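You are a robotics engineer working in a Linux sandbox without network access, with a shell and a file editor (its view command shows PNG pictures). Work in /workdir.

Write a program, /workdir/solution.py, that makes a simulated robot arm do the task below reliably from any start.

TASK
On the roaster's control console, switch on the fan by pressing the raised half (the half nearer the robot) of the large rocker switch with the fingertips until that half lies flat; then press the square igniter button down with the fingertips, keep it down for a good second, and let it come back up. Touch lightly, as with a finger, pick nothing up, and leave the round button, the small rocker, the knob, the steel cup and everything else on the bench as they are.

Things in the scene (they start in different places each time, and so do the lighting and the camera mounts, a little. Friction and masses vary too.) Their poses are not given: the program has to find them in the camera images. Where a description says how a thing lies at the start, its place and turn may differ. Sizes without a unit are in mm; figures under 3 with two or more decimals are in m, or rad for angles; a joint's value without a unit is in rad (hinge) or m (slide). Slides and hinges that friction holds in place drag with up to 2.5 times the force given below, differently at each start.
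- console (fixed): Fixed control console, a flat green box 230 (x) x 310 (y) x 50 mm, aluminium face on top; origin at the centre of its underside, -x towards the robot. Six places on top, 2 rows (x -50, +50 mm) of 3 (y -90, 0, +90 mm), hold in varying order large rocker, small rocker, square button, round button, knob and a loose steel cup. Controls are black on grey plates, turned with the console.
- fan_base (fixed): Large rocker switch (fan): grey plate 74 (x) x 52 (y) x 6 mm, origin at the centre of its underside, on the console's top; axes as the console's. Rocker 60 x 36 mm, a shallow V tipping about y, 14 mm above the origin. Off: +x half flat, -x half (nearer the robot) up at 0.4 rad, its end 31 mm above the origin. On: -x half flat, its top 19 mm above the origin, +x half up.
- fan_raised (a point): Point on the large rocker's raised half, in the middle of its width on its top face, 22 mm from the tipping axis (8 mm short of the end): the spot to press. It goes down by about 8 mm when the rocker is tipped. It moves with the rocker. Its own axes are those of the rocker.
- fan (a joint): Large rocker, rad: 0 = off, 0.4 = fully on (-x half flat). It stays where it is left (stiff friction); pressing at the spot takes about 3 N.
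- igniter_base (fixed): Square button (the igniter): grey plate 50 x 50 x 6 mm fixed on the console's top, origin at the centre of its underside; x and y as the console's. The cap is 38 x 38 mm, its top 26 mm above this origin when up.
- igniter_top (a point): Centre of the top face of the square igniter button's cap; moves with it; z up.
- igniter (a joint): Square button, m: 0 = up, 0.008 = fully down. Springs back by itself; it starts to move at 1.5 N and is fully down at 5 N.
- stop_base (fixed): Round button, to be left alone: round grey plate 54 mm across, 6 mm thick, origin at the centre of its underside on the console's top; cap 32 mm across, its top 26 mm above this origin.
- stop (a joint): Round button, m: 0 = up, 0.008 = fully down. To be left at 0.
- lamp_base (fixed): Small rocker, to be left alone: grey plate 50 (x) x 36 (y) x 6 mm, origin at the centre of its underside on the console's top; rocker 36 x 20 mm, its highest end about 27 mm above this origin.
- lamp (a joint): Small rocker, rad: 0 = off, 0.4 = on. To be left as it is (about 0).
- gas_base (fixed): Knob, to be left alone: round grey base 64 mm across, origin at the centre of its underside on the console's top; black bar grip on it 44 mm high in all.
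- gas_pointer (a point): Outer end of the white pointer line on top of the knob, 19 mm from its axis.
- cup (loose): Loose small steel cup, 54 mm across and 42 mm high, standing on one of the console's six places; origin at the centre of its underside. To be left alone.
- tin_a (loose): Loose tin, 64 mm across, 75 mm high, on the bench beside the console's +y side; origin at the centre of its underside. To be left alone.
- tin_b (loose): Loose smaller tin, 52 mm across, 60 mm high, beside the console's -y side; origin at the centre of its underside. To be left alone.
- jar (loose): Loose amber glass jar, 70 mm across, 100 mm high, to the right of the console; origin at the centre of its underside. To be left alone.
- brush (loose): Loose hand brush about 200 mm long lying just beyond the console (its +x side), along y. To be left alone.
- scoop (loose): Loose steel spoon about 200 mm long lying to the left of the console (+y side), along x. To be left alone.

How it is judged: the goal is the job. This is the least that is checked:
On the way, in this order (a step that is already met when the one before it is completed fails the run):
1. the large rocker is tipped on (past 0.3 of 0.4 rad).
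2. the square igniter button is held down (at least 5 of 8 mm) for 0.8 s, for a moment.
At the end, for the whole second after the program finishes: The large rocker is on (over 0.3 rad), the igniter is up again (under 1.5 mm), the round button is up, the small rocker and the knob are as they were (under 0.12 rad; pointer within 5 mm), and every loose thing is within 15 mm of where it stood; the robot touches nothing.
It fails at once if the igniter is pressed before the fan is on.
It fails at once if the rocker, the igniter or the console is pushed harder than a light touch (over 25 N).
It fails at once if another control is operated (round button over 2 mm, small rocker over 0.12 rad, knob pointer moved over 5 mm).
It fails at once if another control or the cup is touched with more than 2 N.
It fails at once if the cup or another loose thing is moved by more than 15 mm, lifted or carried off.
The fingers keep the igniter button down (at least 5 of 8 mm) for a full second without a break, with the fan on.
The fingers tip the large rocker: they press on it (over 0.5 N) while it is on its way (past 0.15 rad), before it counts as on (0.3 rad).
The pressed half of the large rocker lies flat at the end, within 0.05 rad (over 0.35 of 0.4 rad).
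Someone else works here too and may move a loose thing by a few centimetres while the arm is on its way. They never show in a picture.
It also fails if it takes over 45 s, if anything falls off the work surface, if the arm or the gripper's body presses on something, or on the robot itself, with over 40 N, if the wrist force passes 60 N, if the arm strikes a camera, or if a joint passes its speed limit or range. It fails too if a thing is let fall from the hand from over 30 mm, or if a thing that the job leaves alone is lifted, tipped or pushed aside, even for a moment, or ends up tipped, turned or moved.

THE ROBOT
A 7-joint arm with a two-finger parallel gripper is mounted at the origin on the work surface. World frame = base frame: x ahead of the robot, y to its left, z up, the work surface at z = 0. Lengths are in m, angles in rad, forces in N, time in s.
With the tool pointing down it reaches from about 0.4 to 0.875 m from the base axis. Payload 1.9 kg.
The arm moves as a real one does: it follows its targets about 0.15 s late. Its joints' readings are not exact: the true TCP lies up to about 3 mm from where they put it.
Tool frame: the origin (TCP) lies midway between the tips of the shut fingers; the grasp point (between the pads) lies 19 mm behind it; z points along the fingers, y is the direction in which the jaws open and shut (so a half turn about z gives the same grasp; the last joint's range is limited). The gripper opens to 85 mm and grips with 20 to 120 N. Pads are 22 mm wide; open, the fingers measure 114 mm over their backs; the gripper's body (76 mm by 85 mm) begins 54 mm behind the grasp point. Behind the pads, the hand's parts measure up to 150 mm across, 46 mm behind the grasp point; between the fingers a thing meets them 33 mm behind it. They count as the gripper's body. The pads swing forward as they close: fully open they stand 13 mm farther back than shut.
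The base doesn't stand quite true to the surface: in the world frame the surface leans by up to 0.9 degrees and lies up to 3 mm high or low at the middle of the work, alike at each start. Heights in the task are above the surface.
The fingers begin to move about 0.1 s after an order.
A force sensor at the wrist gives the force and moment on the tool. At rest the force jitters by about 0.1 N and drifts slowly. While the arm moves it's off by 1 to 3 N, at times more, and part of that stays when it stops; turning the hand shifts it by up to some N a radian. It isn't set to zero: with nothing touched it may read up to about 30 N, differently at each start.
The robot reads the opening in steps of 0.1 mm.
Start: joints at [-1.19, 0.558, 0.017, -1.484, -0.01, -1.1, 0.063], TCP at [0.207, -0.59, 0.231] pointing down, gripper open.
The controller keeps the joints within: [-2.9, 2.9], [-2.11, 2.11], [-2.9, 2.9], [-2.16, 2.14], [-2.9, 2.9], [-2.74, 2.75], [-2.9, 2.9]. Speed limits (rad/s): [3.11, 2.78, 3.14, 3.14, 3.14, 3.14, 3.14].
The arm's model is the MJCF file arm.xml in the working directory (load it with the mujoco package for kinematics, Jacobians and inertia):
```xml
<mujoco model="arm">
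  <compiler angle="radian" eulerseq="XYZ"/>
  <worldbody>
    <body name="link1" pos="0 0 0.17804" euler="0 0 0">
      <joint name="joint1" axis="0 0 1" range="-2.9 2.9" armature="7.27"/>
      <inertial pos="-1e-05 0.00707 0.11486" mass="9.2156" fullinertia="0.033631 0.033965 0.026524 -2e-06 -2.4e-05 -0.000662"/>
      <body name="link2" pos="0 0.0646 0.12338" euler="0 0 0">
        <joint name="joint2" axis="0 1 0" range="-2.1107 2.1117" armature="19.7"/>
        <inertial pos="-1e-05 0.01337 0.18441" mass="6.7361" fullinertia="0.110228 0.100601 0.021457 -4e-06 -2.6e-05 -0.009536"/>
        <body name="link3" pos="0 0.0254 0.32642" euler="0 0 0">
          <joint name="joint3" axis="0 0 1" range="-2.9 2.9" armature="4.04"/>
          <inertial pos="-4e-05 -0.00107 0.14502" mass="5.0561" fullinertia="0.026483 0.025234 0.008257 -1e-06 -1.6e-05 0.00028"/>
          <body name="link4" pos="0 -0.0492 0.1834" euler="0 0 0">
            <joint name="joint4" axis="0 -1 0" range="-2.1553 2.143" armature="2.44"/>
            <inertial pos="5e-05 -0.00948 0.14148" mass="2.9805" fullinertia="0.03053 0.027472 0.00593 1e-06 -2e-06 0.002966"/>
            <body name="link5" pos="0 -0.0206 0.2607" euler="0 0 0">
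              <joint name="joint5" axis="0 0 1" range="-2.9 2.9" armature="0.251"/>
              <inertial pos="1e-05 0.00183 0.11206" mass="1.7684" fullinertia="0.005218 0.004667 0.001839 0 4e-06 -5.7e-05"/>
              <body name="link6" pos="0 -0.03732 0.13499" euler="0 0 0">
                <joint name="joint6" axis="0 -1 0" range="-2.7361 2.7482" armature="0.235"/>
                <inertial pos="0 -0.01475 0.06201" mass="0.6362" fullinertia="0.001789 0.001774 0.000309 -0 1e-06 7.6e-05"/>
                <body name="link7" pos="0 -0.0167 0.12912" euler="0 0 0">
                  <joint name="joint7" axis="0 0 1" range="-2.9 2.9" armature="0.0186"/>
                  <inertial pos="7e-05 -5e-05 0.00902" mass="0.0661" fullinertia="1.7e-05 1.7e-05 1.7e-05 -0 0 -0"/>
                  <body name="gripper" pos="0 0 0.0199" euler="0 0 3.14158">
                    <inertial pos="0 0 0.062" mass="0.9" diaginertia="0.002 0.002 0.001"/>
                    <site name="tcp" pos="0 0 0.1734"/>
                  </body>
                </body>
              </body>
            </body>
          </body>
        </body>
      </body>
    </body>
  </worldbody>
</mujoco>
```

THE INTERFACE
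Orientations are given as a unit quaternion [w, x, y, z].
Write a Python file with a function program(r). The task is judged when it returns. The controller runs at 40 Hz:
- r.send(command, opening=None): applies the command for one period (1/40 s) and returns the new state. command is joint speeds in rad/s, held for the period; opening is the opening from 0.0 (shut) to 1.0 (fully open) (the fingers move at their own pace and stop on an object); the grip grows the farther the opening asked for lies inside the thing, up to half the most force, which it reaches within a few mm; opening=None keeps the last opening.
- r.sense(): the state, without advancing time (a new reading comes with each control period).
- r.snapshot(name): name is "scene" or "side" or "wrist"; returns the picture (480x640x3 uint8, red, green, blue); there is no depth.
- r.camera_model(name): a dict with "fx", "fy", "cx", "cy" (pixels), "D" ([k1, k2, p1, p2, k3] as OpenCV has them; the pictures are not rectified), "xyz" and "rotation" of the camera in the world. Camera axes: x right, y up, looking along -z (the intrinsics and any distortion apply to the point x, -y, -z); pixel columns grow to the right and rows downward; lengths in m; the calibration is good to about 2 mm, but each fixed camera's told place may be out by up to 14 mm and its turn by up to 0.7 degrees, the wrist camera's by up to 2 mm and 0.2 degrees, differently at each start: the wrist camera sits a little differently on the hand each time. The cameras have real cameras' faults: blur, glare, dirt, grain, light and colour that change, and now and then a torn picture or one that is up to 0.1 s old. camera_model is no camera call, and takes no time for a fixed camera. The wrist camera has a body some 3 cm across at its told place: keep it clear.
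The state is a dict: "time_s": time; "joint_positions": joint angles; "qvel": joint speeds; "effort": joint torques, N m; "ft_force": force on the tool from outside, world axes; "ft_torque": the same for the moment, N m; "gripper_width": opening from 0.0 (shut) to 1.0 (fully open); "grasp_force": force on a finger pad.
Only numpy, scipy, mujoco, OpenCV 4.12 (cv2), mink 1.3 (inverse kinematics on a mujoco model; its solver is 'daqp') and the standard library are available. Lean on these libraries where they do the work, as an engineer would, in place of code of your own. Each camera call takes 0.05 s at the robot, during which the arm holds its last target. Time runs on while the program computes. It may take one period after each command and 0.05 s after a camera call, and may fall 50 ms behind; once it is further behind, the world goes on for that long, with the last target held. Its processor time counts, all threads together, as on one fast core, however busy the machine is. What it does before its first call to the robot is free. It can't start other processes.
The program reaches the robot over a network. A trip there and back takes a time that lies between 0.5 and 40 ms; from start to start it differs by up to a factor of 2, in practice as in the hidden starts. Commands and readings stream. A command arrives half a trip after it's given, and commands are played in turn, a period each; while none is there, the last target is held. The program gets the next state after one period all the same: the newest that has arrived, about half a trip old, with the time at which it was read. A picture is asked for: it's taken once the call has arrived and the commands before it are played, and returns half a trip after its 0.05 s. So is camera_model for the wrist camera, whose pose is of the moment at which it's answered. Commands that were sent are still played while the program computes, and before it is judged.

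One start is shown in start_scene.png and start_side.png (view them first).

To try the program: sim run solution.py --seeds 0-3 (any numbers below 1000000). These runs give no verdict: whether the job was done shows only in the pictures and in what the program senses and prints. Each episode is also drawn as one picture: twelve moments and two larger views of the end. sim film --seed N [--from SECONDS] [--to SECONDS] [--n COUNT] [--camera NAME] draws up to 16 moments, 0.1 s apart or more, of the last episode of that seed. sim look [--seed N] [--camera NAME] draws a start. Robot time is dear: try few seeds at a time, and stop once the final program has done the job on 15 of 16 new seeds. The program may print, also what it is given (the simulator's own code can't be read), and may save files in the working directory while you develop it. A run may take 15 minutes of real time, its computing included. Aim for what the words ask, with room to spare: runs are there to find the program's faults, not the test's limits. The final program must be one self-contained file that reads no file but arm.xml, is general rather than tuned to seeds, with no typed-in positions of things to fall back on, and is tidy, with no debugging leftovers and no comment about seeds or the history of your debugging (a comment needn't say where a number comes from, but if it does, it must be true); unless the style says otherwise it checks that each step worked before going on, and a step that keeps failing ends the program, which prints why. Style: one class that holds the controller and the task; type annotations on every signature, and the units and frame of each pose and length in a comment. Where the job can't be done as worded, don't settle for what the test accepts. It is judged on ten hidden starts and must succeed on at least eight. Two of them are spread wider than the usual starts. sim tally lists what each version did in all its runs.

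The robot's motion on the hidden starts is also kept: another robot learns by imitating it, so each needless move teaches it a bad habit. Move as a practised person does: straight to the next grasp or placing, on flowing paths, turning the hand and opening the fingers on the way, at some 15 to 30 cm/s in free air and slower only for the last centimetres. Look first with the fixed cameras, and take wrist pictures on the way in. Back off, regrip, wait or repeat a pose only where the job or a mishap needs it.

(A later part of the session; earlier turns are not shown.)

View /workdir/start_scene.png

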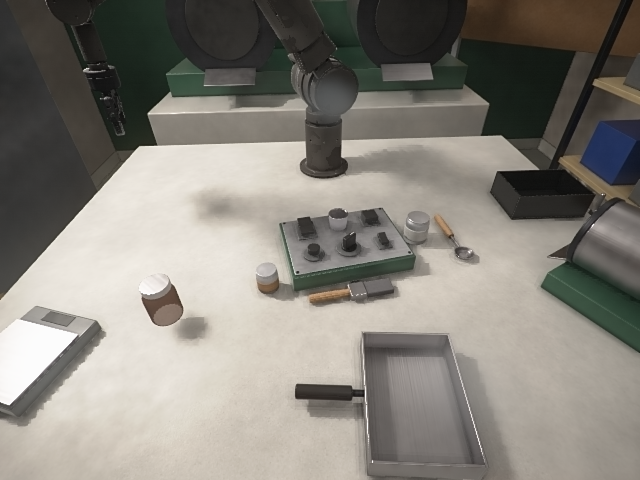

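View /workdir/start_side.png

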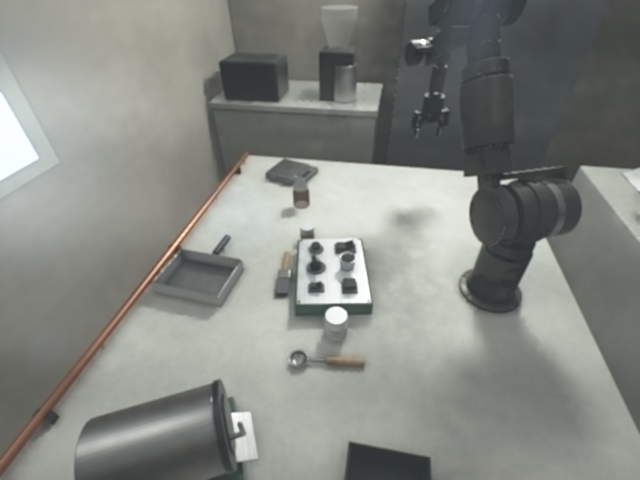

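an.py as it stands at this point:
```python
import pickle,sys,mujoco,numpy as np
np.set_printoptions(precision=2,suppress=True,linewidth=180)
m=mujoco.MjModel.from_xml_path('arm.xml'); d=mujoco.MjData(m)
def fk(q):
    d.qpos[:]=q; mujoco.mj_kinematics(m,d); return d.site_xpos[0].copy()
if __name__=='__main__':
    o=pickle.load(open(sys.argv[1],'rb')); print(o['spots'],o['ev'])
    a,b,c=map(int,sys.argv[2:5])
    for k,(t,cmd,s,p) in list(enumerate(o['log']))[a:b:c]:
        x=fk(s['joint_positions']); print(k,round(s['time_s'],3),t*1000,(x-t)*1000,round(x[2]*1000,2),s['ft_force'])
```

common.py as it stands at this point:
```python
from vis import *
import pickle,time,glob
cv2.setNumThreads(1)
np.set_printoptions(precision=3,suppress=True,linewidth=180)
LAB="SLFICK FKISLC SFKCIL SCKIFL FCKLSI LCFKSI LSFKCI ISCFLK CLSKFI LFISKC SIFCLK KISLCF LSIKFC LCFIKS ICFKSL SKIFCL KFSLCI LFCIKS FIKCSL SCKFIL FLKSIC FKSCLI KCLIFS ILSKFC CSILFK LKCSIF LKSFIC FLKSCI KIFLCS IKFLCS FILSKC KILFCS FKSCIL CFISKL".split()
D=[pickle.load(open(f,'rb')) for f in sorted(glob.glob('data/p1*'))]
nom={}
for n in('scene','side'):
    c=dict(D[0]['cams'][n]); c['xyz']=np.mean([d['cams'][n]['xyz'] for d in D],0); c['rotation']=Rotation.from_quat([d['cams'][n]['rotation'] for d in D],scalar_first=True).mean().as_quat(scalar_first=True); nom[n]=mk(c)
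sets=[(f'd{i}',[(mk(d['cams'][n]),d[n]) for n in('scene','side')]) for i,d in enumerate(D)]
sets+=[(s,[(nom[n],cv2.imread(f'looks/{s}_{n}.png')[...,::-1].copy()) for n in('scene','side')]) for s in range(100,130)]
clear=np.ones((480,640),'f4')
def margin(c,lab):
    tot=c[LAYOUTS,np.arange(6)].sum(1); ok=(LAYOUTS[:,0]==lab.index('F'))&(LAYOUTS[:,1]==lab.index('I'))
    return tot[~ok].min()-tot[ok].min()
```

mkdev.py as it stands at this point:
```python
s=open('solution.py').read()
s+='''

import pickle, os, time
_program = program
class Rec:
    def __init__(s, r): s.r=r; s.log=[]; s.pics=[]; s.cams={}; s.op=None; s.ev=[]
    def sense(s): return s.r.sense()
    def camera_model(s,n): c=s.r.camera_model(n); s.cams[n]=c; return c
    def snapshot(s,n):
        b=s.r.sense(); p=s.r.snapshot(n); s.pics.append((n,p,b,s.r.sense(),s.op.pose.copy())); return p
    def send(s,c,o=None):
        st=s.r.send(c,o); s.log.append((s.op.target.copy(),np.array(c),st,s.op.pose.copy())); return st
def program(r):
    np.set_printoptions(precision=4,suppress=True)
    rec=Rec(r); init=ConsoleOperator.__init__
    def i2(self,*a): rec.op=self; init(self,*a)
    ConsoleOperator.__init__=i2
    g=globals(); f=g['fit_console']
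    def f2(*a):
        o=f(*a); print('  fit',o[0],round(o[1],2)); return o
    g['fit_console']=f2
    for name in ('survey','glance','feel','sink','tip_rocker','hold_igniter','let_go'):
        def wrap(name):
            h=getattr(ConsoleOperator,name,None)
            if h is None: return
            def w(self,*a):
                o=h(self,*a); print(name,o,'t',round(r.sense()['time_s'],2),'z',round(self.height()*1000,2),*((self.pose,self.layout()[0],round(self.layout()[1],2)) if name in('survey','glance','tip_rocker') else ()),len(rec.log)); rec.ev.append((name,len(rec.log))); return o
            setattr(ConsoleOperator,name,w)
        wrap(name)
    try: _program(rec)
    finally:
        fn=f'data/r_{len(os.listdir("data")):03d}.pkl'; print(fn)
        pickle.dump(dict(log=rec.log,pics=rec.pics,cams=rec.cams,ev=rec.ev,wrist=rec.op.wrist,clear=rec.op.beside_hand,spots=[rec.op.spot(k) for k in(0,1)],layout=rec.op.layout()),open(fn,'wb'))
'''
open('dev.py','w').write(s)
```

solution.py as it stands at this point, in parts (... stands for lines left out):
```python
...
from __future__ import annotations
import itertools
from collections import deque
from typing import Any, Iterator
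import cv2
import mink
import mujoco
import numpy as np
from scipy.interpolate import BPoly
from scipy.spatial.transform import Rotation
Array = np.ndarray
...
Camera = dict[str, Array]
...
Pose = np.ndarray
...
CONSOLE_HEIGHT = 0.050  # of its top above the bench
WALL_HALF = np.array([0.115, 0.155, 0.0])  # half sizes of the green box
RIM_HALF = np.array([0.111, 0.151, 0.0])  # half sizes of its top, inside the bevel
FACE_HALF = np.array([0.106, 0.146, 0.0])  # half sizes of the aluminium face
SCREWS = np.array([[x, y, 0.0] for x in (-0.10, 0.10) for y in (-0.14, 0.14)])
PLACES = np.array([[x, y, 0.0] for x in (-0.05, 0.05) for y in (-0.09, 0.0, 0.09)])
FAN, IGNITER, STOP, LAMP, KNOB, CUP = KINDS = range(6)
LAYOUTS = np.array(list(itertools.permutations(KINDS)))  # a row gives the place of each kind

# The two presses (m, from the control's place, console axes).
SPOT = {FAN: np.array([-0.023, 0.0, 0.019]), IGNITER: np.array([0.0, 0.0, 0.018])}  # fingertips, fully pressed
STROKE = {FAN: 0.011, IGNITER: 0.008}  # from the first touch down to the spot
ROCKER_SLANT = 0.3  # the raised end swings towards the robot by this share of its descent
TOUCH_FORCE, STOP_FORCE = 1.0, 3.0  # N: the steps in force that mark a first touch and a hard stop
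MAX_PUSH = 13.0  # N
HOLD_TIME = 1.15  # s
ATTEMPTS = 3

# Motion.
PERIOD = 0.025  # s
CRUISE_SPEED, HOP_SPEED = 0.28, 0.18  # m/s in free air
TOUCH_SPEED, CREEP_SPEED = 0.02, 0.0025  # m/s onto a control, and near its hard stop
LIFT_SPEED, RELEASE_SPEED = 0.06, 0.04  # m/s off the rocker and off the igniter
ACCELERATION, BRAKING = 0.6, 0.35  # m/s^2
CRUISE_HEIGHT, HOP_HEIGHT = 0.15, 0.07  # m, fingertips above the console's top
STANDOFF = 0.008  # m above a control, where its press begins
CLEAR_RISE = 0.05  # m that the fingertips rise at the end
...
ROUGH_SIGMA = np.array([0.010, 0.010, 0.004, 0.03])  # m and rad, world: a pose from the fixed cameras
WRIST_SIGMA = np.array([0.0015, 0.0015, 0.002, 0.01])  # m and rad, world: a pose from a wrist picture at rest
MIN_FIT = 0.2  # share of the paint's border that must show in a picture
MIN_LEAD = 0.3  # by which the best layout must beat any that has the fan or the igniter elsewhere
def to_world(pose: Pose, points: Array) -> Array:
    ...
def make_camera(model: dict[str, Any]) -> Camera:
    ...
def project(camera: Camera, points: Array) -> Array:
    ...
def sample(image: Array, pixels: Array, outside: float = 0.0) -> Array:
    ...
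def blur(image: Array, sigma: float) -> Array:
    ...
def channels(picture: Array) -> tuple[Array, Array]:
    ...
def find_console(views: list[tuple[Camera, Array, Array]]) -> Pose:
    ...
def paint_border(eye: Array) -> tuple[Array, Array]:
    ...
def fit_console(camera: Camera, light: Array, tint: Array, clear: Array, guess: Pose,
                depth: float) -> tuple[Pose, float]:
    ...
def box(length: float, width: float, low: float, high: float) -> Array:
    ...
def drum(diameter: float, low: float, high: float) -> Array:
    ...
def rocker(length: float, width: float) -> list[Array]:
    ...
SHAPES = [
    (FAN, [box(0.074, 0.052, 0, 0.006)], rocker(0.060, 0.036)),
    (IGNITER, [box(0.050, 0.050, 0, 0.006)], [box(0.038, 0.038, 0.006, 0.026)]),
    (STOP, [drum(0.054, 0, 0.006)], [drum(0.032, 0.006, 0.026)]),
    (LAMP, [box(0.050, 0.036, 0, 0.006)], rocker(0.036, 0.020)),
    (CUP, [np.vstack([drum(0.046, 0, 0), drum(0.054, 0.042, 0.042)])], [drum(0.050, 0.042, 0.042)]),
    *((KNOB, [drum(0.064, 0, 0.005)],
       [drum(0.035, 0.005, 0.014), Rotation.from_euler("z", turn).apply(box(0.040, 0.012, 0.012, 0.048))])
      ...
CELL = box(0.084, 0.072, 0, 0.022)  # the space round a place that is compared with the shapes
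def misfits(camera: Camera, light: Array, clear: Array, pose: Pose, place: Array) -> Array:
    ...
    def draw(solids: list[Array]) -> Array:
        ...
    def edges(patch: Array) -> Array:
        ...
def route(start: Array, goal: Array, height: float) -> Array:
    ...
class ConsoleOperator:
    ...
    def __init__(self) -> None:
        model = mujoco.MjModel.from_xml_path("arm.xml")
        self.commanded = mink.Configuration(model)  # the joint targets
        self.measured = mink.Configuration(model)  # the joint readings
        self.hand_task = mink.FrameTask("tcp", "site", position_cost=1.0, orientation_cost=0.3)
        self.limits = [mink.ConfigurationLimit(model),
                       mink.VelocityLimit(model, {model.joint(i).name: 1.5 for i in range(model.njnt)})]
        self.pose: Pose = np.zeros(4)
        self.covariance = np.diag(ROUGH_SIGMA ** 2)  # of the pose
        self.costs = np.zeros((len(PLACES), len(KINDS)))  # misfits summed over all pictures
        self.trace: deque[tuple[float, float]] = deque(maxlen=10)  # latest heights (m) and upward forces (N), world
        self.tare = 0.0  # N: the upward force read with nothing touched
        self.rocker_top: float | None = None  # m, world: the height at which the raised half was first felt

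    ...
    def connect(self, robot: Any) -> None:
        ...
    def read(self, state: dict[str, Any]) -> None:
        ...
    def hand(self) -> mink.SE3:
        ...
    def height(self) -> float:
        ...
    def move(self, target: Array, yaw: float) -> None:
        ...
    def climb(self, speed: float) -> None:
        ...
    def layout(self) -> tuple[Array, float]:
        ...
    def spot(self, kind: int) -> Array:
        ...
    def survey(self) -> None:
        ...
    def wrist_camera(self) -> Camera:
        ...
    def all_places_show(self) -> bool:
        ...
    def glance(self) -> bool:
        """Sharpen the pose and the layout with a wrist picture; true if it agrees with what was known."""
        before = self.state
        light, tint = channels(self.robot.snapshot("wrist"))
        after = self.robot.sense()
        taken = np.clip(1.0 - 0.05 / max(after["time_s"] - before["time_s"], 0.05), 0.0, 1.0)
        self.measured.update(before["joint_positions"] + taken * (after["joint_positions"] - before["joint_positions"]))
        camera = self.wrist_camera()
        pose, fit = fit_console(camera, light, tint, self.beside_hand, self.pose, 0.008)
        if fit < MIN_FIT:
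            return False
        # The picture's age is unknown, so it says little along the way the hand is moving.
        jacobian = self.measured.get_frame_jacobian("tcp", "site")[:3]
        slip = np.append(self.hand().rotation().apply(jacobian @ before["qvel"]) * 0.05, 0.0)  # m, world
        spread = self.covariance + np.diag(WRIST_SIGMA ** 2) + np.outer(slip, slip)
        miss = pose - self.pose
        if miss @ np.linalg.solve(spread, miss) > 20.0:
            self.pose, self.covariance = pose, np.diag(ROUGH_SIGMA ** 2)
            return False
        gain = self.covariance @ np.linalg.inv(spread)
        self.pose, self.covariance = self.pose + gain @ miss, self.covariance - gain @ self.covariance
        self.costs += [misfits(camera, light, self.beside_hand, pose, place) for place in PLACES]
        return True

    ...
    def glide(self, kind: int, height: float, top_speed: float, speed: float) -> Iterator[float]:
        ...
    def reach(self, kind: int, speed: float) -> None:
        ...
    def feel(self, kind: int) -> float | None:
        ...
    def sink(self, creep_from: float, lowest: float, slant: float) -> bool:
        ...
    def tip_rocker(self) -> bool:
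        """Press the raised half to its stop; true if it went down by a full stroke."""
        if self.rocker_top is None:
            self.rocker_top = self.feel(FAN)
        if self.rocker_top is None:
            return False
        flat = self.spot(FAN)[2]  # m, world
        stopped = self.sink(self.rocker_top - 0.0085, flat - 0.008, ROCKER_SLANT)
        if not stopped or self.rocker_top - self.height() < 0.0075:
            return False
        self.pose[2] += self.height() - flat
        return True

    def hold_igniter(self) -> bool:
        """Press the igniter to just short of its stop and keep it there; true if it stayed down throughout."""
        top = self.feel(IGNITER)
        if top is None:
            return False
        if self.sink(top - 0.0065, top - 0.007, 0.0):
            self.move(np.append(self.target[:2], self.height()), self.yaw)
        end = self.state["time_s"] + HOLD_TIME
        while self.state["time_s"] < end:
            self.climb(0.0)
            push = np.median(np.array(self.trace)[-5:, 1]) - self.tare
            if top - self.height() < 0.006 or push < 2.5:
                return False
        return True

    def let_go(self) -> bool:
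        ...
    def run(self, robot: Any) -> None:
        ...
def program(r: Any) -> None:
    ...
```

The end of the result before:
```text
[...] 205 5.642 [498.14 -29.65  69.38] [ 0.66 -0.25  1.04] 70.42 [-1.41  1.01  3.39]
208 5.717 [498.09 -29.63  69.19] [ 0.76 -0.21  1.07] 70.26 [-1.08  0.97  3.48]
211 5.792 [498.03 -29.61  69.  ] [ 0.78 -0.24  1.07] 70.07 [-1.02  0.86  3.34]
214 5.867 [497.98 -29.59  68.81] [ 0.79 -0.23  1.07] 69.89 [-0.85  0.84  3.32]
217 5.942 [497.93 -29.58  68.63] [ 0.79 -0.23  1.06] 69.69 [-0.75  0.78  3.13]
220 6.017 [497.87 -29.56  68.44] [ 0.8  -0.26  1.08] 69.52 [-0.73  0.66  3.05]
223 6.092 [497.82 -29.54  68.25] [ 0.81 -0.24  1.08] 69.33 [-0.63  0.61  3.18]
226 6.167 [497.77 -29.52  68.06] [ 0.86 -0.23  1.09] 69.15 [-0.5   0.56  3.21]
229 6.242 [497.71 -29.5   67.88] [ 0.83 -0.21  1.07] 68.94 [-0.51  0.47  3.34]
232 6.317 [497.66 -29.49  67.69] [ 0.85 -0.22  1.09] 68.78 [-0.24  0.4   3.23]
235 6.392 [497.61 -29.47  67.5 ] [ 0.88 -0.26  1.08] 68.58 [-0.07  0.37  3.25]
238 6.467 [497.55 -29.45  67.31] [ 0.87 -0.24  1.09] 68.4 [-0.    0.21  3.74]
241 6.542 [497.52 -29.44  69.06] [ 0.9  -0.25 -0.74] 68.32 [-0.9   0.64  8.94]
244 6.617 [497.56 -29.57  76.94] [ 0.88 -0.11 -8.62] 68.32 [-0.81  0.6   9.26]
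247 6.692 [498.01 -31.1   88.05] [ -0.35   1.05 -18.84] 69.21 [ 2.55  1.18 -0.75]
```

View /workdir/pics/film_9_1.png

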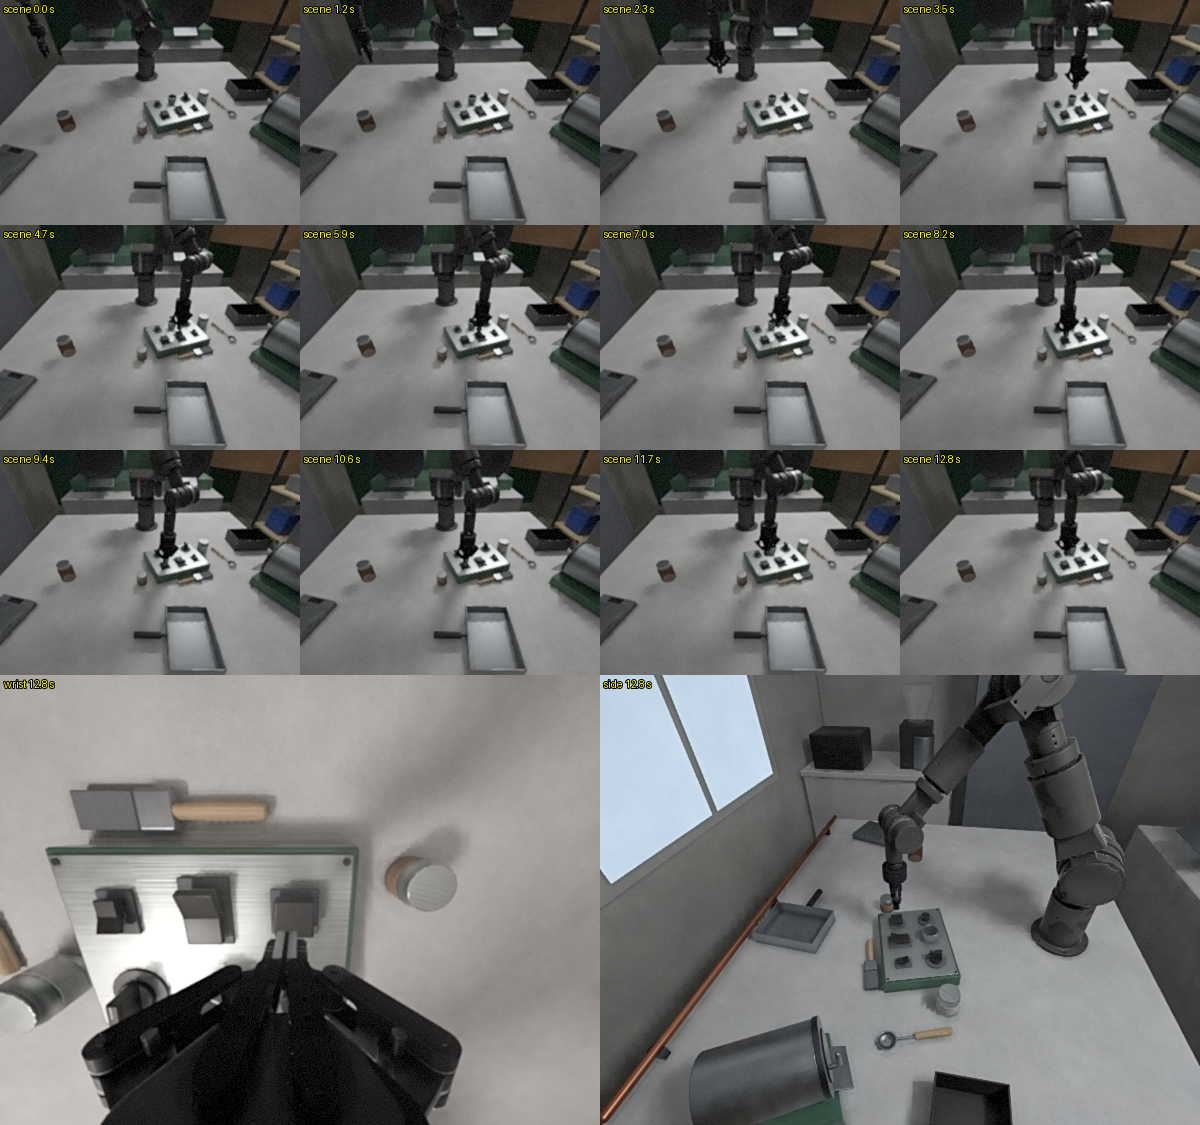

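```bash
cd /workdir; python - <<'E'
s=open('solution.py').read()
s=s.replace("        before = self.state\n","        before = self.robot.sense()\n")
s=s.replace("self.rocker_top - 0.0085","self.rocker_top - 0.0092").replace("top - 0.0065, top - 0.007","top - 0.0072, top - 0.007").replace("HOLD_TIME = 1.15","HOLD_TIME = 1.1")
s=s.replace("self.pose, 0.008)","self.pose, 0.012)")
s=s.replace("        spread = self.covariance +","        self.covariance = self.covariance + np.diag(DRIFT_SIGMA ** 2)\n        spread = self.covariance +")
s=s.replace("MIN_FIT =","DRIFT_SIGMA = np.array([0.003, 0.003, 0.002, 0.01])  # m and rad, world: how it shifts with the point of view\nMIN_FIT =")
s=s.replace('''        model = mujoco.MjModel''','''        cv2.setNumThreads(1)
        model = mujoco.MjModel''')
open('solution.py','w').write(s)
s=open('mkdev.py').read().replace("o=h(self,*a); print(name,o,","t0=time.process_time(); o=h(self,*a); print(name,o,'cpu',round(time.process_time()-t0,3),").replace("o=f(*a); print('  fit',","t0=time.process_time(); o=f(*a); print('  fit',round(time.process_time()-t0,3),")
open('mkdev.py','w').write(s)
E
python mkdev.py; sim run dev.py --seeds 112,114,127,128
```

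```text
seed 112: ran (12.75 s, 0.27 s of it while the program computed)
  peaks (forces smoothed over 0.04 s; joint_speed as a share of its limit): {'wrist_N': 11.8, 'joint_speed': 0.3}
  printed:
      fit 0.024 [ 0.5286  0.109   0.0452 -0.5266] 0.42
      fit 0.02 [ 0.5171  0.1115  0.0682 -0.5491] 0.29
    survey None cpu 0.18 t 0.26 z 230.4 [ 0.5228  0.1102  0.05   -0.5379] [1 5 2 3 0 4] 1.86 0
      fit 0.019 [ 0.5191  0.1111  0.053  -0.521 ] 0.48
    glance True cpu 0.065 t 2.74 z 209.84 [ 0.5194  0.112   0.0524 -0.5225] [1 5 2 3 0 4] 2.56 95
      fit 0.019 [ 0.5217  0.1112  0.0528 -0.5244] 0.73
    glance True cpu 0.071 t 3.73 z 145.98 [ 0.5213  0.1114  0.0526 -0.5238] [1 5 2 3 0 4] 3.34 130
    feel 0.07985279464919633 cpu 0.034 t 5.03 z 78.64 182
    sink True cpu 0.06 t 6.45 z 69.46 239
    tip_rocker True cpu 0.094 t 6.45 z 69.46 [ 0.5213  0.1114  0.0505 -0.5238] [1 5 2 3 0 4] 3.34 239
    feel 0.07868988666395578 cpu 0.025 t 8.57 z 77.59 324
    sink False cpu 0.037 t 9.45 z 71.59 359
    hold_igniter True cpu 0.115 t 10.55 z 71.1 403
    let_go True cpu 0.041 t 11.45 z 117.24 439
    data/r_011.pkl
seed 114: ran (11.64 s, 0.28 s of it while the program computed)
  peaks (forces smoothed over 0.04 s; joint_speed as a share of its limit): {'wrist_N': 8.82, 'joint_speed': 0.17}
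  printed:
      fit 0.023 [ 0.6173 -0.1794  0.0563  0.0019] 0.48
      fit 0.02 [ 0.6338 -0.2084  0.0318 -0.0094] 0.2
    survey None cpu 0.195 t 0.27 z 230.4 [ 0.6256 -0.1939  0.05   -0.0037] [0 1 4 5 2 3] 1.14 0
      fit 0.019 [ 0.6181 -0.1885  0.0533  0.0019] 0.6
    glance True cpu 0.068 t 2.08 z 202.69 [ 0.6199 -0.1868  0.0522  0.0014] [0 1 4 5 2 3] 1.91 68
      fit 0.021 [ 0.6209 -0.1892  0.0508 -0.0024] 0.59
    glance True cpu 0.08 t 2.64 z 148.27 [ 0.6205 -0.1892  0.0522 -0.0011] [0 1 4 5 2 3] 2.76 86
    feel 0.07761457172278445 cpu 0.037 t 4.02 z 76.4 141
    sink True cpu 0.076 t 5.72 z 66.74 209
    tip_rocker True cpu 0.114 t 5.72 z 66.74 [ 0.6205 -0.1892  0.0477 -0.0011] [0 1 4 5 2 3] 2.76 209
    feel 0.07514821832907477 cpu 0.022 t 7.54 z 73.94 282
    sink False cpu 0.032 t 8.37 z 68.14 315
    hold_igniter True cpu 0.096 t 9.47 z 67.76 359
    let_go True cpu 0.028 t 10.34 z 113.51 394
    data/r_008.pkl
seed 127: ran (12.47 s, 0.21 s of it while the program computed)
  peaks (forces smoothed over 0.04 s; joint_speed as a share of its limit): {'wrist_N': 8.98, 'joint_speed': 0.18}
  printed:
      fit 0.02 [0.5215 0.0034 0.053  0.7019] 0.43
      fit 0.023 [0.529  0.0011 0.0558 0.6925] 0.4
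    survey None cpu 0.177 t 0.26 z 230.41 [0.5253 0.0023 0.05   0.6972] [3 1 5 2 0 4] 1.04 0
      fit 0.02 [0.5301 0.0053 0.05   0.7066] 0.61
    glance True cpu 0.067 t 2.57 z 204.91 [0.5282 0.0027 0.0503 0.7057] [3 1 5 2 0 4] 3.05 88
      fit 0.02 [0.5333 0.0049 0.05   0.702 ] 0.63
    glance True cpu 0.049 t 3.29 z 143.13 [0.5326 0.0049 0.0504 0.7033] [3 1 5 2 0 4] 3.05 115
    feel 0.08076393482677244 cpu 0.027 t 4.44 z 79.63 161
    sink True cpu 0.08 t 6.34 z 69.62 237
    tip_rocker True cpu 0.108 t 6.34 z 69.62 [0.5326 0.0049 0.0506 0.7033] [3 1 5 2 0 4] 3.05 237
    feel 0.07533894337131171 cpu 0.031 t 8.42 z 74.14 320
    sink False cpu 0.037 t 9.19 z 68.3 351
    hold_igniter True cpu 0.118 t 10.29 z 67.91 395
    let_go True cpu 0.038 t 11.17 z 113.56 430
    data/r_010.pkl
seed 128: ran (12.01 s, 0.27 s of it while the program computed)
  peaks (forces smoothed over 0.04 s; joint_speed as a share of its limit): {'wrist_N': 13.32, 'joint_speed': 0.23}
  printed:
      fit 0.025 [0.4968 0.0808 0.0503 0.2643] 0.17
      fit 0.016 [0.4933 0.0842 0.0504 0.2643] 0.3
    survey None cpu 0.183 t 0.26 z 230.39 [0.495  0.0825 0.05   0.2643] [0 4 2 5 1 3] 1.93 0
      fit 0.021 [0.4916 0.0691 0.0541 0.2661] 0.45
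    glance True cpu 0.073 t 2.59 z 201.92 [0.4956 0.0781 0.0522 0.266 ] [0 4 2 5 1 3] 3.33 89
      fit 0.021 [0.4933 0.0671 0.0515 0.266 ] 0.61
    glance True cpu 0.073 t 3.16 z 147.21 [0.493  0.0673 0.053  0.266 ] [0 4 2 5 1 3] 4.86 107
    feel 0.07780089815669788 cpu 0.038 t 4.58 z 76.51 164
    sink True cpu 0.055 t 5.83 z 67.57 214
    tip_rocker True cpu 0.093 t 5.83 z 67.57 [0.493  0.0673 0.0486 0.266 ] [0 4 2 5 1 3] 4.86 214
    feel 0.07662536490830822 cpu 0.024 t 7.98 z 75.11 300
    sink False cpu 0.029 t 8.73 z 69.55 330
    hold_igniter True cpu 0.098 t 9.83 z 69.11 374
    let_go True cpu 0.031 t 10.71 z 114.79 409
    data/r_009.pkl
seed 112 drawn, picture: /workdir/pics/film_13_112.png
seed 114 drawn, picture: /workdir/pics/film_13_114.png
seed 127 drawn, picture: /workdir/pics/film_13_127.png
seed 128 drawn, picture: /workdir/pics/film_13_128.png
4 run
```

```bash
cd /workdir; cat > t5.py <<'E'
from solution import *
import pickle,glob,time,sys
from an import fk,m,d
np.set_printoptions(precision=3,suppress=True,linewidth=180)
tiles=[]
for f in sorted(glob.glob('data/r_*'))[1:]:
    o=pickle.load(open(f,'rb')); T=np.array([l[2]['time_s'] for l in o['log']]); g=np.diff(T); print(f,T[0],[(int(i),round(g[i],3)) for i in np.flatnonzero(g>.03)],[(round(b['time_s'],3),round(a['time_s'],3)) for n,p,b,a,_ in o['pics']])
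    for n,p,b,a,_ in o['pics']:
        if n=='wrist': tiles.append(cv2.resize(p,(480,360)))
tiles+=[tiles[0]*0]*(-len(tiles)%4)
cv2.imwrite('/tmp/m.png',np.vstack([np.hstack(tiles[k:k+4]) for k in range(0,len(tiles),4)])[...,::-1])
E
python t5.py
python -c "
import cv2,numpy as np
cv2.imwrite('/tmp/e.png',np.vstack([np.hstack([cv2.imread(f'pics/film_13_{s}.png')[675:,:600] for s in r]) for r in ((112,114),(127,128))]))"
```

View /tmp/m.png

View /tmp/e.png

```text
data/r_005.pkl 0.2833 [(75, np.float64(0.133)), (93, np.float64(0.142))] [(0.0, 0.058), (0.058, 0.108), (2.158, 2.208), (2.717, 2.775)]
data/r_006.pkl 0.2833 [(97, np.float64(0.133)), (132, np.float64(0.083))] [(0.0, 0.058), (0.058, 0.108), (2.708, 2.758), (3.692, 3.75)]
data/r_007.pkl 0.2917 [(73, np.float64(0.133)), (108, np.float64(0.142))] [(0.0, 0.058), (0.058, 0.108), (2.117, 2.167), (3.1, 3.158)]
data/r_008.pkl 0.2917 [(67, np.float64(0.133)), (85, np.float64(0.142))] [(0.0, 0.05), (0.05, 0.108), (1.967, 2.017), (2.525, 2.575)]
data/r_009.pkl 0.2833 [(88, np.float64(0.133)), (106, np.float64(0.142))] [(0.0, 0.058), (0.058, 0.108), (2.483, 2.533), (3.042, 3.1)]
data/r_010.pkl 0.2833 [(87, np.float64(0.133)), (114, np.float64(0.075))] [(0.0, 0.058), (0.058, 0.108), (2.458, 2.508), (3.242, 3.292)]
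data/r_011.pkl 0.2833 [(94, np.float64(0.133)), (129, np.float64(0.133))] [(0.0, 0.05), (0.05, 0.108), (2.633, 2.683), (3.617, 3.667)]
```

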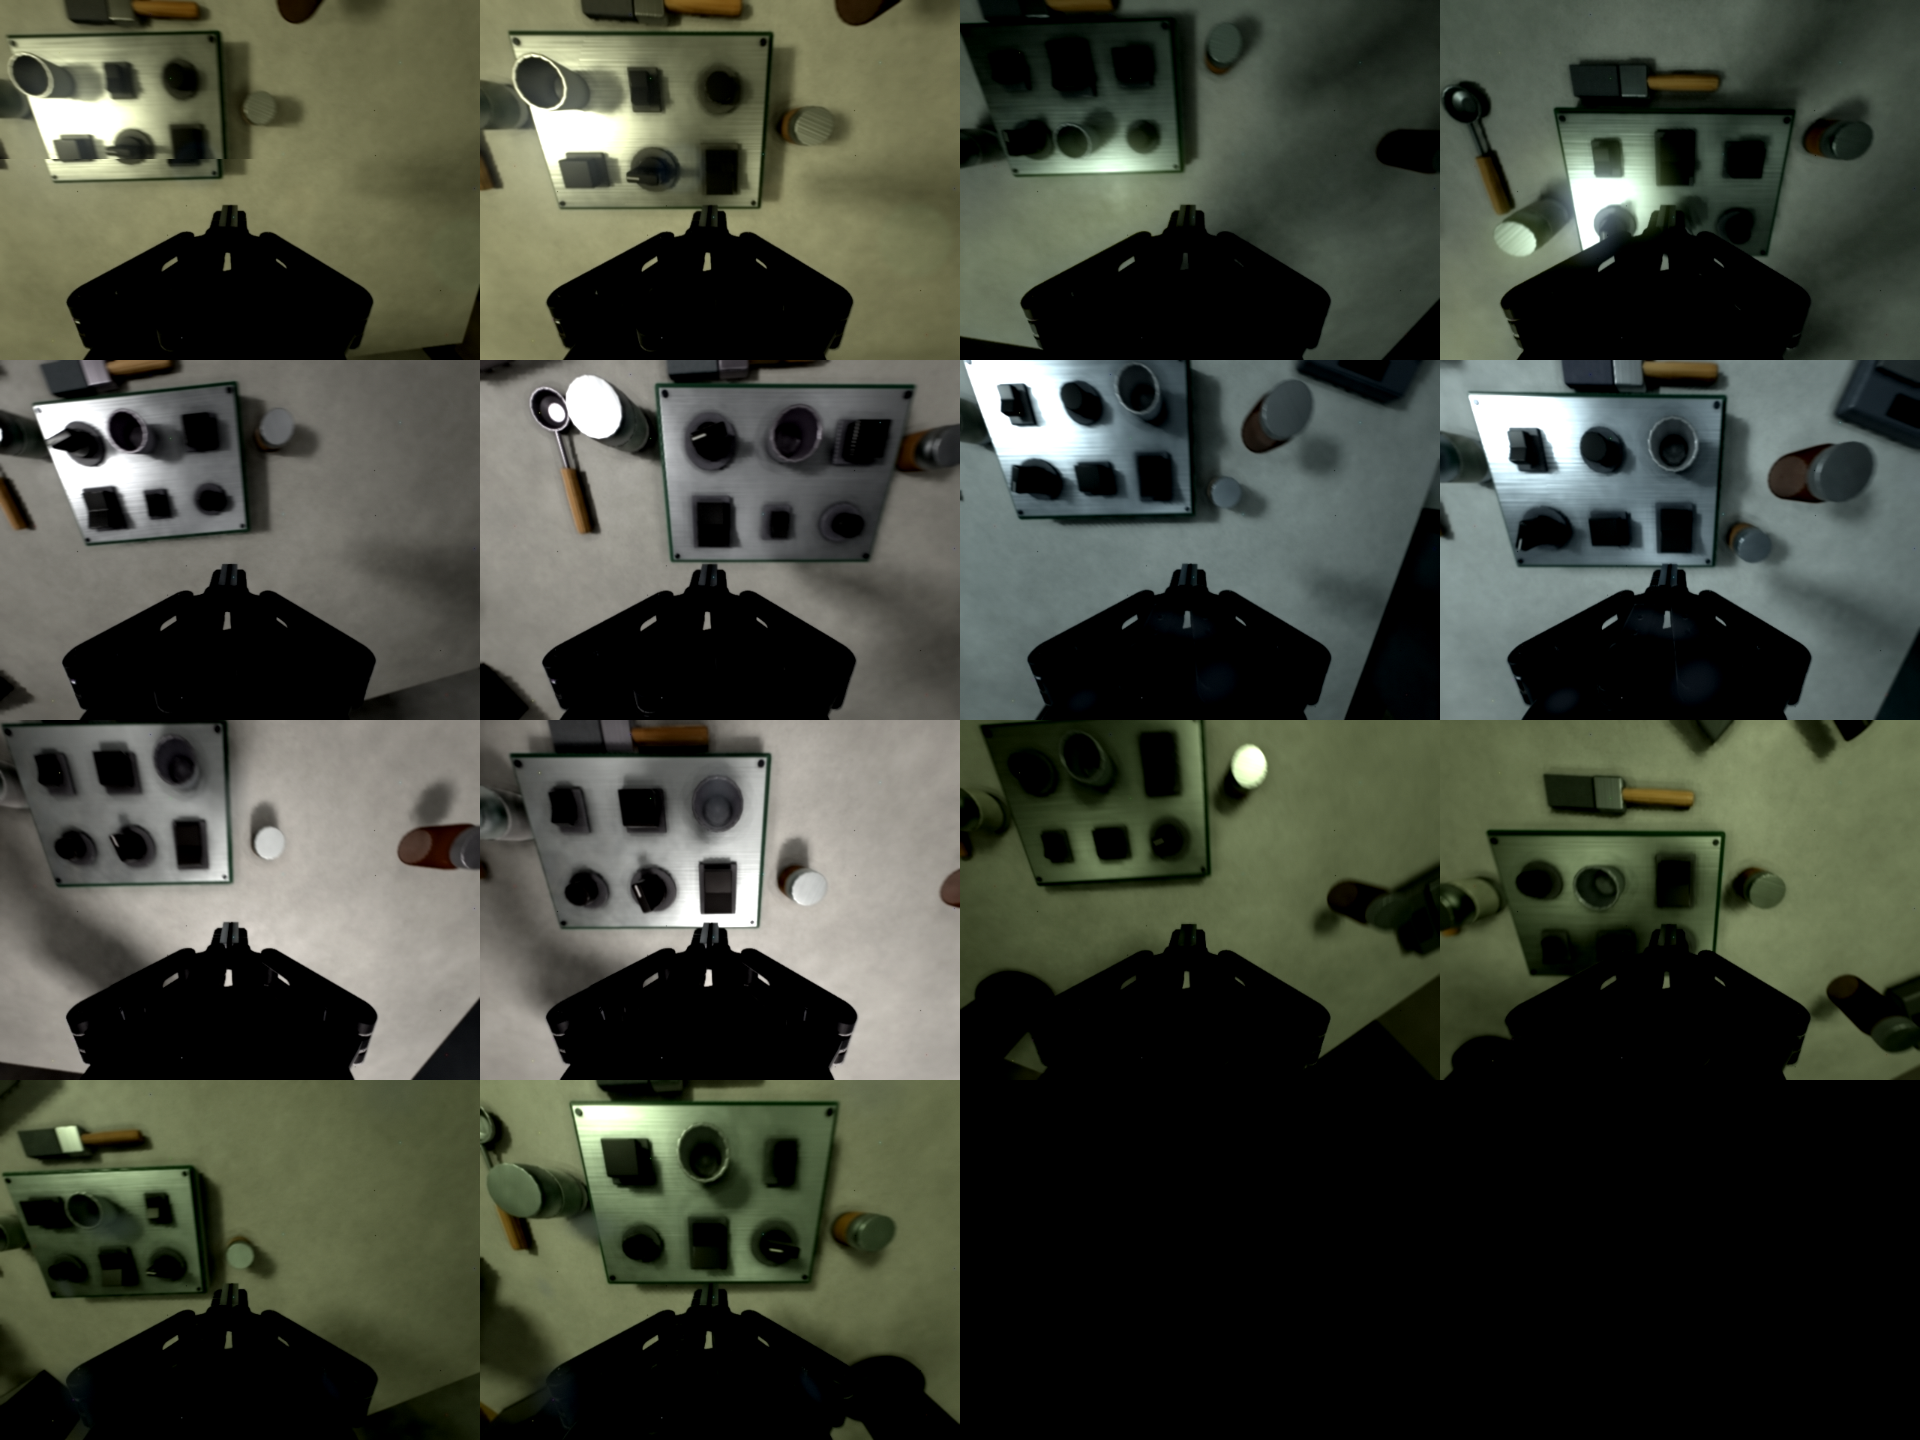

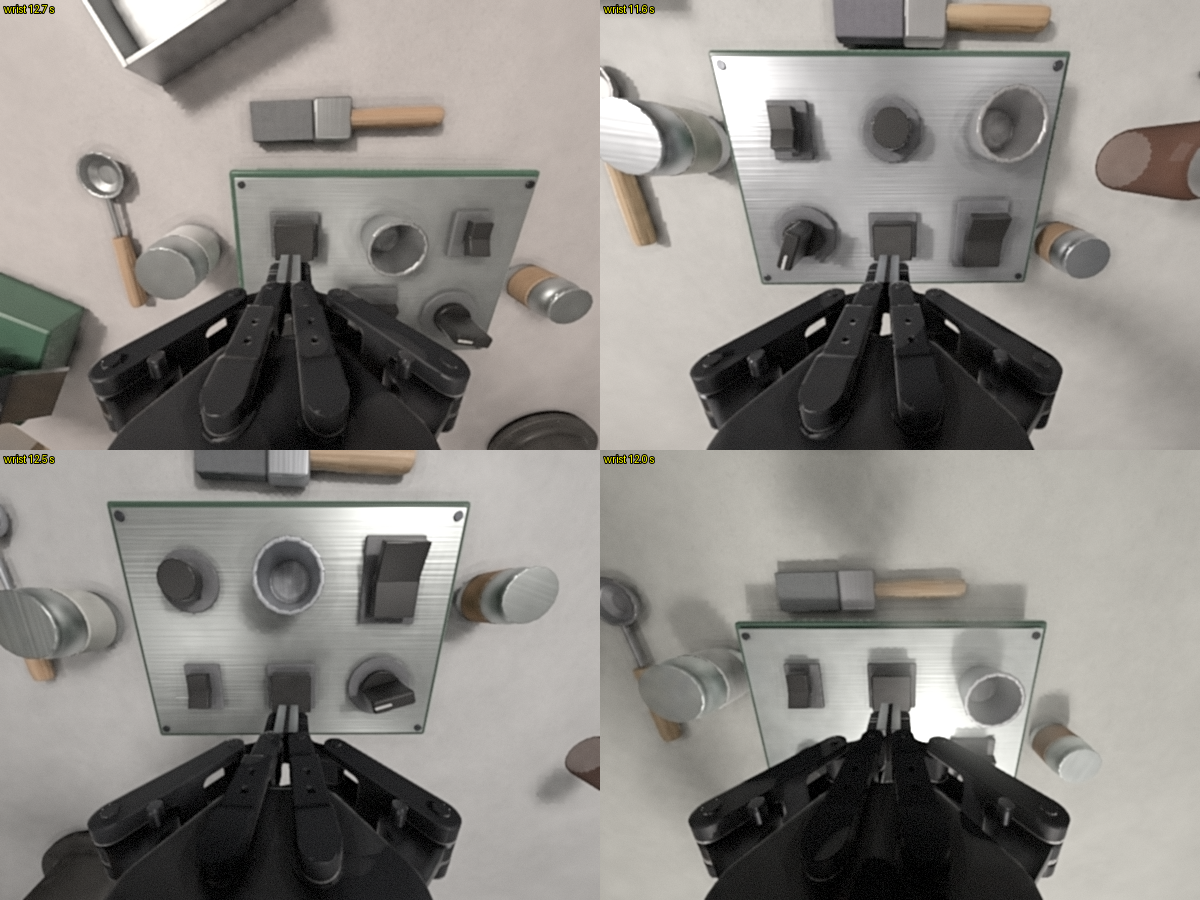

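```bash
cd /workdir; cat > t6.py <<'E'
from solution import *
import pickle,glob,itertools
np.set_printoptions(precision=3,suppress=True,linewidth=180)
Q0=np.array([-1.19, 0.558, 0.017, -1.484, -0.01, -1.1, 0.063])
o=pickle.load(open('data/r_005.pkl','rb'))
class Fake:
    def __init__(s): s.q=Q0.copy(); s.t=0; s.Q=[]
    def sense(s): return dict(time_s=s.t,joint_positions=s.q.copy(),qvel=np.zeros(7),ft_force=np.zeros(3))
    def send(s,v,o): s.q=s.q+v*.025; s.t+=.025; s.Q.append(s.q); return s.sense()
    def camera_model(s,n): return o['cams'][n]
for pose in ([.46,.2,.05,0],[.46,0,.05,0],[.44,0,.05,.7],[.48,.2,.05,-.7],[.5,-.2,.05,.7],[.68,.2,.05,-.7],[.68,-.2,.05,.7],[.55,.1,.05,0]):
  for pl in (0,1,2,5):
    op=ConsoleOperator(); f=Fake(); op.connect(f); op.pose=np.array(pose); op.costs[pl,0]=-1; e=[];tl=[]
    for left in op.glide(FAN,CRUISE_HEIGHT,CRUISE_SPEED,0.): e.append(np.linalg.norm(op.hand().translation()-op.target)); tl.append(np.degrees(np.arccos(min(1,-op.hand().rotation().as_matrix()[2,2]))))
    Q=np.array(f.Q); print(pose,pl,'r',round(np.hypot(*op.target[:2]),3),'T',round(f.t,2),'err',round(max(e)*1e3,1),round(e[-1]*1e3,1),'tilt',round(max(tl),1),round(tl[-1],1),'q4min',Q[:,3].min().round(3),Q[-1],(np.abs(np.diff(Q,axis=0)).max()*40).round(2))
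E
python t6.py
cat > t7.py <<'E'
from solution import *
import pickle,glob
np.set_printoptions(precision=1,suppress=True,linewidth=180)
cv2.setNumThreads(1)
rng=np.random.default_rng(0); op=ConsoleOperator(); res=[]
for f in sorted(glob.glob('data/r_*'))[1:]:
    o=pickle.load(open(f,'rb')); op.wrist=o['wrist']
    for k,(n,p,b,a,g) in enumerate(o['pics']):
        if n!='wrist': continue
        op.measured.update(b['joint_positions']); cam=op.wrist_camera(); L,T=channels(p)
        ref,q0=fit_console(cam,L,T,o['clear'],o['log'][-1][3],.012); r=[]
        for i in range(30):
            A=.02 if i<15 else .04
            ps,q=fit_console(cam,L,T,o['clear'],ref+rng.uniform(-1,1,4)*[A,A,.012,.04],.012); r.append((np.linalg.norm((ps-ref)[:2])*1e3,q,A))
        r=np.array(r); res.append(r); print(f,k,round(q0,2),'near',r[:15,0].max().round(1),'bad',[(round(float(e)),round(float(q),2)) for e,q,_ in r if e>3])
E
OMP_NUM_THREADS=1 python t7.py
```

```text
[0.46, 0.2, 0.05, 0] 0 r 0.402 T 3.57 err 2.9 0.0 tilt 0.6 0.0 q4min -2.155 [ 0.523  0.498 -0.212 -2.155  0.209 -0.507  0.153] 1.5
[0.46, 0.2, 0.05, 0] 1 r 0.436 T 3.87 err 5.4 0.0 tilt 1.0 0.0 q4min -2.155 [ 0.739  0.548 -0.249 -2.061  0.244 -0.56   0.318] 1.5
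[0.46, 0.2, 0.05, 0] 2 r 0.484 T 4.17 err 7.5 0.0 tilt 1.5 0.0 q4min -2.155 [ 0.931  0.625 -0.309 -1.919  0.302 -0.643  0.433] 1.5
[0.46, 0.2, 0.05, 0] 5 r 0.567 T 4.27 err 0.1 0.0 tilt 0.0 0.0 q4min -2.155 [ 0.421  0.604  0.249 -1.856 -0.217 -0.707  0.793] 1.38
[0.46, 0, 0.05, 0] 0 r 0.397 T 2.9 err 0.1 0.0 tilt 0.0 0.0 q4min -2.155 [ 0.05   0.505 -0.254 -2.155  0.252 -0.508 -0.395] 1.39
[0.46, 0, 0.05, 0] 1 r 0.387 T 3.2 err 0.6 0.0 tilt 0.1 0.0 q4min -2.155 [ 0.344  0.522 -0.34  -2.155  0.345 -0.515 -0.257] 1.5
[0.46, 0, 0.05, 0] 2 r 0.397 T 3.5 err 2.5 0.0 tilt 0.5 0.0 q4min -2.155 [ 0.507  0.505 -0.254 -2.155  0.252 -0.508  0.062] 1.5
[0.46, 0, 0.05, 0] 5 r 0.495 T 3.62 err 0.1 0.0 tilt 0.0 0.0 q4min -2.139 [-0.057  0.499  0.406 -2.099 -0.339 -0.606  0.586] 0.75
[0.44, 0, 0.05, 0.7] 0 r 0.457 T 2.9 err 0.1 0.0 tilt 0.0 0.0 q4min -2.155 [-0.377  0.466  0.252 -2.155 -0.218 -0.544 -0.664] 0.83
[0.44, 0, 0.05, 0.7] 1 r 0.387 T 3.05 err 0.4 0.0 tilt 0.1 0.0 q4min -2.155 [ 0.222  0.522 -0.34  -2.155  0.344 -0.515 -1.078] 1.5
[0.44, 0, 0.05, 0.7] 2 r 0.327 T 3.22 err 11.9 0.0 tilt 2.3 0.0 q4min -2.155 [ 0.79   0.81  -0.976 -2.155  1.041 -0.769 -1.592] 1.5
[0.44, 0, 0.05, 0.7] 5 r 0.412 T 3.5 err 1.4 0.0 tilt 0.3 0.0 q4min -2.155 [ 0.396  0.487 -0.134 -2.155  0.129 -0.507 -0.535] 1.5
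[0.48, 0.2, 0.05, -0.7] 0 r 0.407 T 3.77 err 6.7 0.0 tilt 1.3 0.0 q4min -2.155 [ 0.806  0.555 -0.366 -2.098  0.369 -0.549  0.873] 1.5
[0.48, 0.2, 0.05, -0.7] 1 r 0.491 T 4.07 err 1.4 0.0 tilt 0.3 0.0 q4min -2.155 [ 0.642  0.562 -0.063 -1.973  0.058 -0.608  1.241] 1.5
[0.48, 0.2, 0.05, -0.7] 2 r 0.576 T 4.35 err 0.1 0.0 tilt 0.0 0.0 q4min -2.155 [ 0.504  0.624  0.193 -1.812 -0.171 -0.722  1.491] 1.4
[0.48, 0.2, 0.05, -0.7] 5 r 0.613 T 4.22 err 0.1 0.0 tilt 0.0 0.0 q4min -2.093 [ 0.23   0.657  0.367 -1.755 -0.315 -0.787  1.451] 0.63
[0.5, -0.2, 0.05, 0.7] 0 r 0.593 T 2.45 err 0.1 0.0 tilt 0.0 0.0 q4min -1.837 [-0.818  0.627  0.45  -1.837 -0.378 -0.763 -0.865] 0.88
[0.5, -0.2, 0.05, 0.7] 1 r 0.508 T 2.5 err 0.1 0.0 tilt 0.0 0.0 q4min -2.065 [-0.75   0.516  0.411 -2.065 -0.343 -0.626 -0.806] 0.81
[0.5, -0.2, 0.05, 0.7] 2 r 0.425 T 2.62 err 0.1 0.0 tilt 0.0 0.0 q4min -2.155 [-0.336  0.475 -0.022 -2.155  0.02  -0.511 -1.073] 1.42
[0.5, -0.2, 0.05, 0.7] 5 r 0.476 T 2.92 err 0.1 0.0 tilt 0.0 0.0 q4min -2.153 [-0.496  0.475  0.423 -2.153 -0.35  -0.579 -0.518] 0.74
[0.68, 0.2, 0.05, -0.7] 0 r 0.594 T 4.0 err 0.1 0.0 tilt 0.0 0.0 q4min -2.048 [ 0.141  0.634  0.32  -1.799 -0.276 -0.753  1.306] 0.62
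[0.68, 0.2, 0.05, -0.7] 1 r 0.671 T 4.32 err 0.1 0.0 tilt 0.0 0.0 q4min -2.015 [ 0.208  0.744  0.353 -1.565 -0.306 -0.887  1.37 ] 0.54
[0.68, 0.2, 0.05, -0.7] 2 r 0.752 T 4.62 err 0.1 0.0 tilt 0.0 0.0 q4min -1.987 [ 0.269  0.874  0.396 -1.286 -0.348 -1.049  1.41 ] 0.62
[0.68, 0.2, 0.05, -0.7] 5 r 0.799 T 4.57 err 0.1 0.0 tilt 0.0 0.0 q4min -1.882 [ 0.188  0.967  0.385 -1.075 -0.344 -1.158  1.256] 0.71
[0.68, -0.2, 0.05, 0.7] 0 r 0.752 T 2.97 err 0.1 0.0 tilt 0.0 0.0 q4min -1.559 [-0.677  0.873  0.535 -1.326 -0.462 -1.066 -0.776] 0.72
[0.68, -0.2, 0.05, 0.7] 1 r 0.671 T 2.92 err 0.1 0.0 tilt 0.0 0.0 q4min -1.673 [-0.637  0.74   0.493 -1.606 -0.419 -0.903 -0.69 ] 0.61
[0.68, -0.2, 0.05, 0.7] 2 r 0.594 T 2.95 err 0.1 0.0 tilt 0.0 0.0 q4min -1.839 [-0.569  0.627  0.462 -1.839 -0.387 -0.765 -0.6  ] 0.62
[0.68, -0.2, 0.05, 0.7] 5 r 0.653 T 3.3 err 0.1 0.0 tilt 0.0 0.0 q4min -1.792 [-0.446  0.712  0.498 -1.668 -0.421 -0.87  -0.474] 0.59
[0.55, 0.1, 0.05, 0] 0 r 0.477 T 3.35 err 0.1 0.0 tilt 0.0 0.0 q4min -2.135 [-0.187  0.48   0.363 -2.135 -0.306 -0.576  0.397] 0.73
[0.55, 0.1, 0.05, 0] 1 r 0.487 T 3.62 err 0.1 0.0 tilt 0.0 0.0 q4min -2.155 [-0.029  0.49   0.4   -2.118 -0.334 -0.593  0.608] 0.76
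[0.55, 0.1, 0.05, 0] 2 r 0.513 T 3.92 err 0.1 0.0 tilt 0.0 0.0 q4min -2.155 [ 0.229  0.531  0.29  -2.017 -0.249 -0.627  0.684] 1.19
[0.55, 0.1, 0.05, 0] 5 r 0.607 T 4.05 err 0.1 0.0 tilt 0.0 0.0 q4min -2.067 [ 0.07   0.647  0.444 -1.793 -0.375 -0.786  0.704] 0.63
data/r_005.pkl 2 0.39 near 3.9 bad [(4, 0.39), (4, 0.39), (4, 0.38), (4, 0.4), (5, 0.44), (5, 0.23), (77, 0.22), (6, 0.34), (42, 0.15), (4, 0.39), (5, 0.44), (5, 0.44)]
data/r_005.pkl 3 0.65 near 8.5 bad [(4, 0.48), (5, 0.53), (9, 0.51), (20, 0.05), (9, 0.51)]
data/r_006.pkl 2 0.49 near 0.4 bad [(26, 0.3), (8, 0.41), (6, 0.5), (41, 0.24)]
data/r_006.pkl 3 0.66 near 1.6 bad [(4, 0.49), (11, 0.49), (13, 0.5)]
data/r_007.pkl 2 0.54 near 0.4 bad [(32, 0.11), (27, 0.29)]
data/r_007.pkl 3 0.56 near 0.4 bad [(10, 0.43), (10, 0.43)]
data/r_008.pkl 2 0.6 near 6.2 bad [(5, 0.49), (6, 0.41), (3, 0.5), (5, 0.49), (5, 0.49), (5, 0.47), (5, 0.48), (5, 0.41), (6, 0.4), (5, 0.48), (29, 0.22), (5, 0.49), (6, 0.39)]
data/r_008.pkl 3 0.6 near 0.3 bad [(4, 0.46), (8, 0.15)]
data/r_009.pkl 2 0.44 near 1.2 bad [(24, 0.07)]
data/r_009.pkl 3 0.61 near 0.4 bad [(35, 0.12), (32, 0.09), (9, 0.47), (5, 0.4), (9, 0.47), (28, 0.11), (36, 0.08)]
data/r_010.pkl 2 0.64 near 3.0 bad [(45, 0.19)]
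data/r_010.pkl 3 0.63 near 3.7 bad [(4, 0.49), (62, 0.14), (5, 0.42), (4, 0.49), (31, 0.27), (4, 0.49)]
data/r_011.pkl 2 0.49 near 0.6 bad [(8, 0.37), (10, 0.37), (4, 0.51), (26, 0.29)]
data/r_011.pkl 3 0.74 near 0.4 bad [(3, 0.44), (5, 0.39), (32, 0.08), (20, 0.51)]
```

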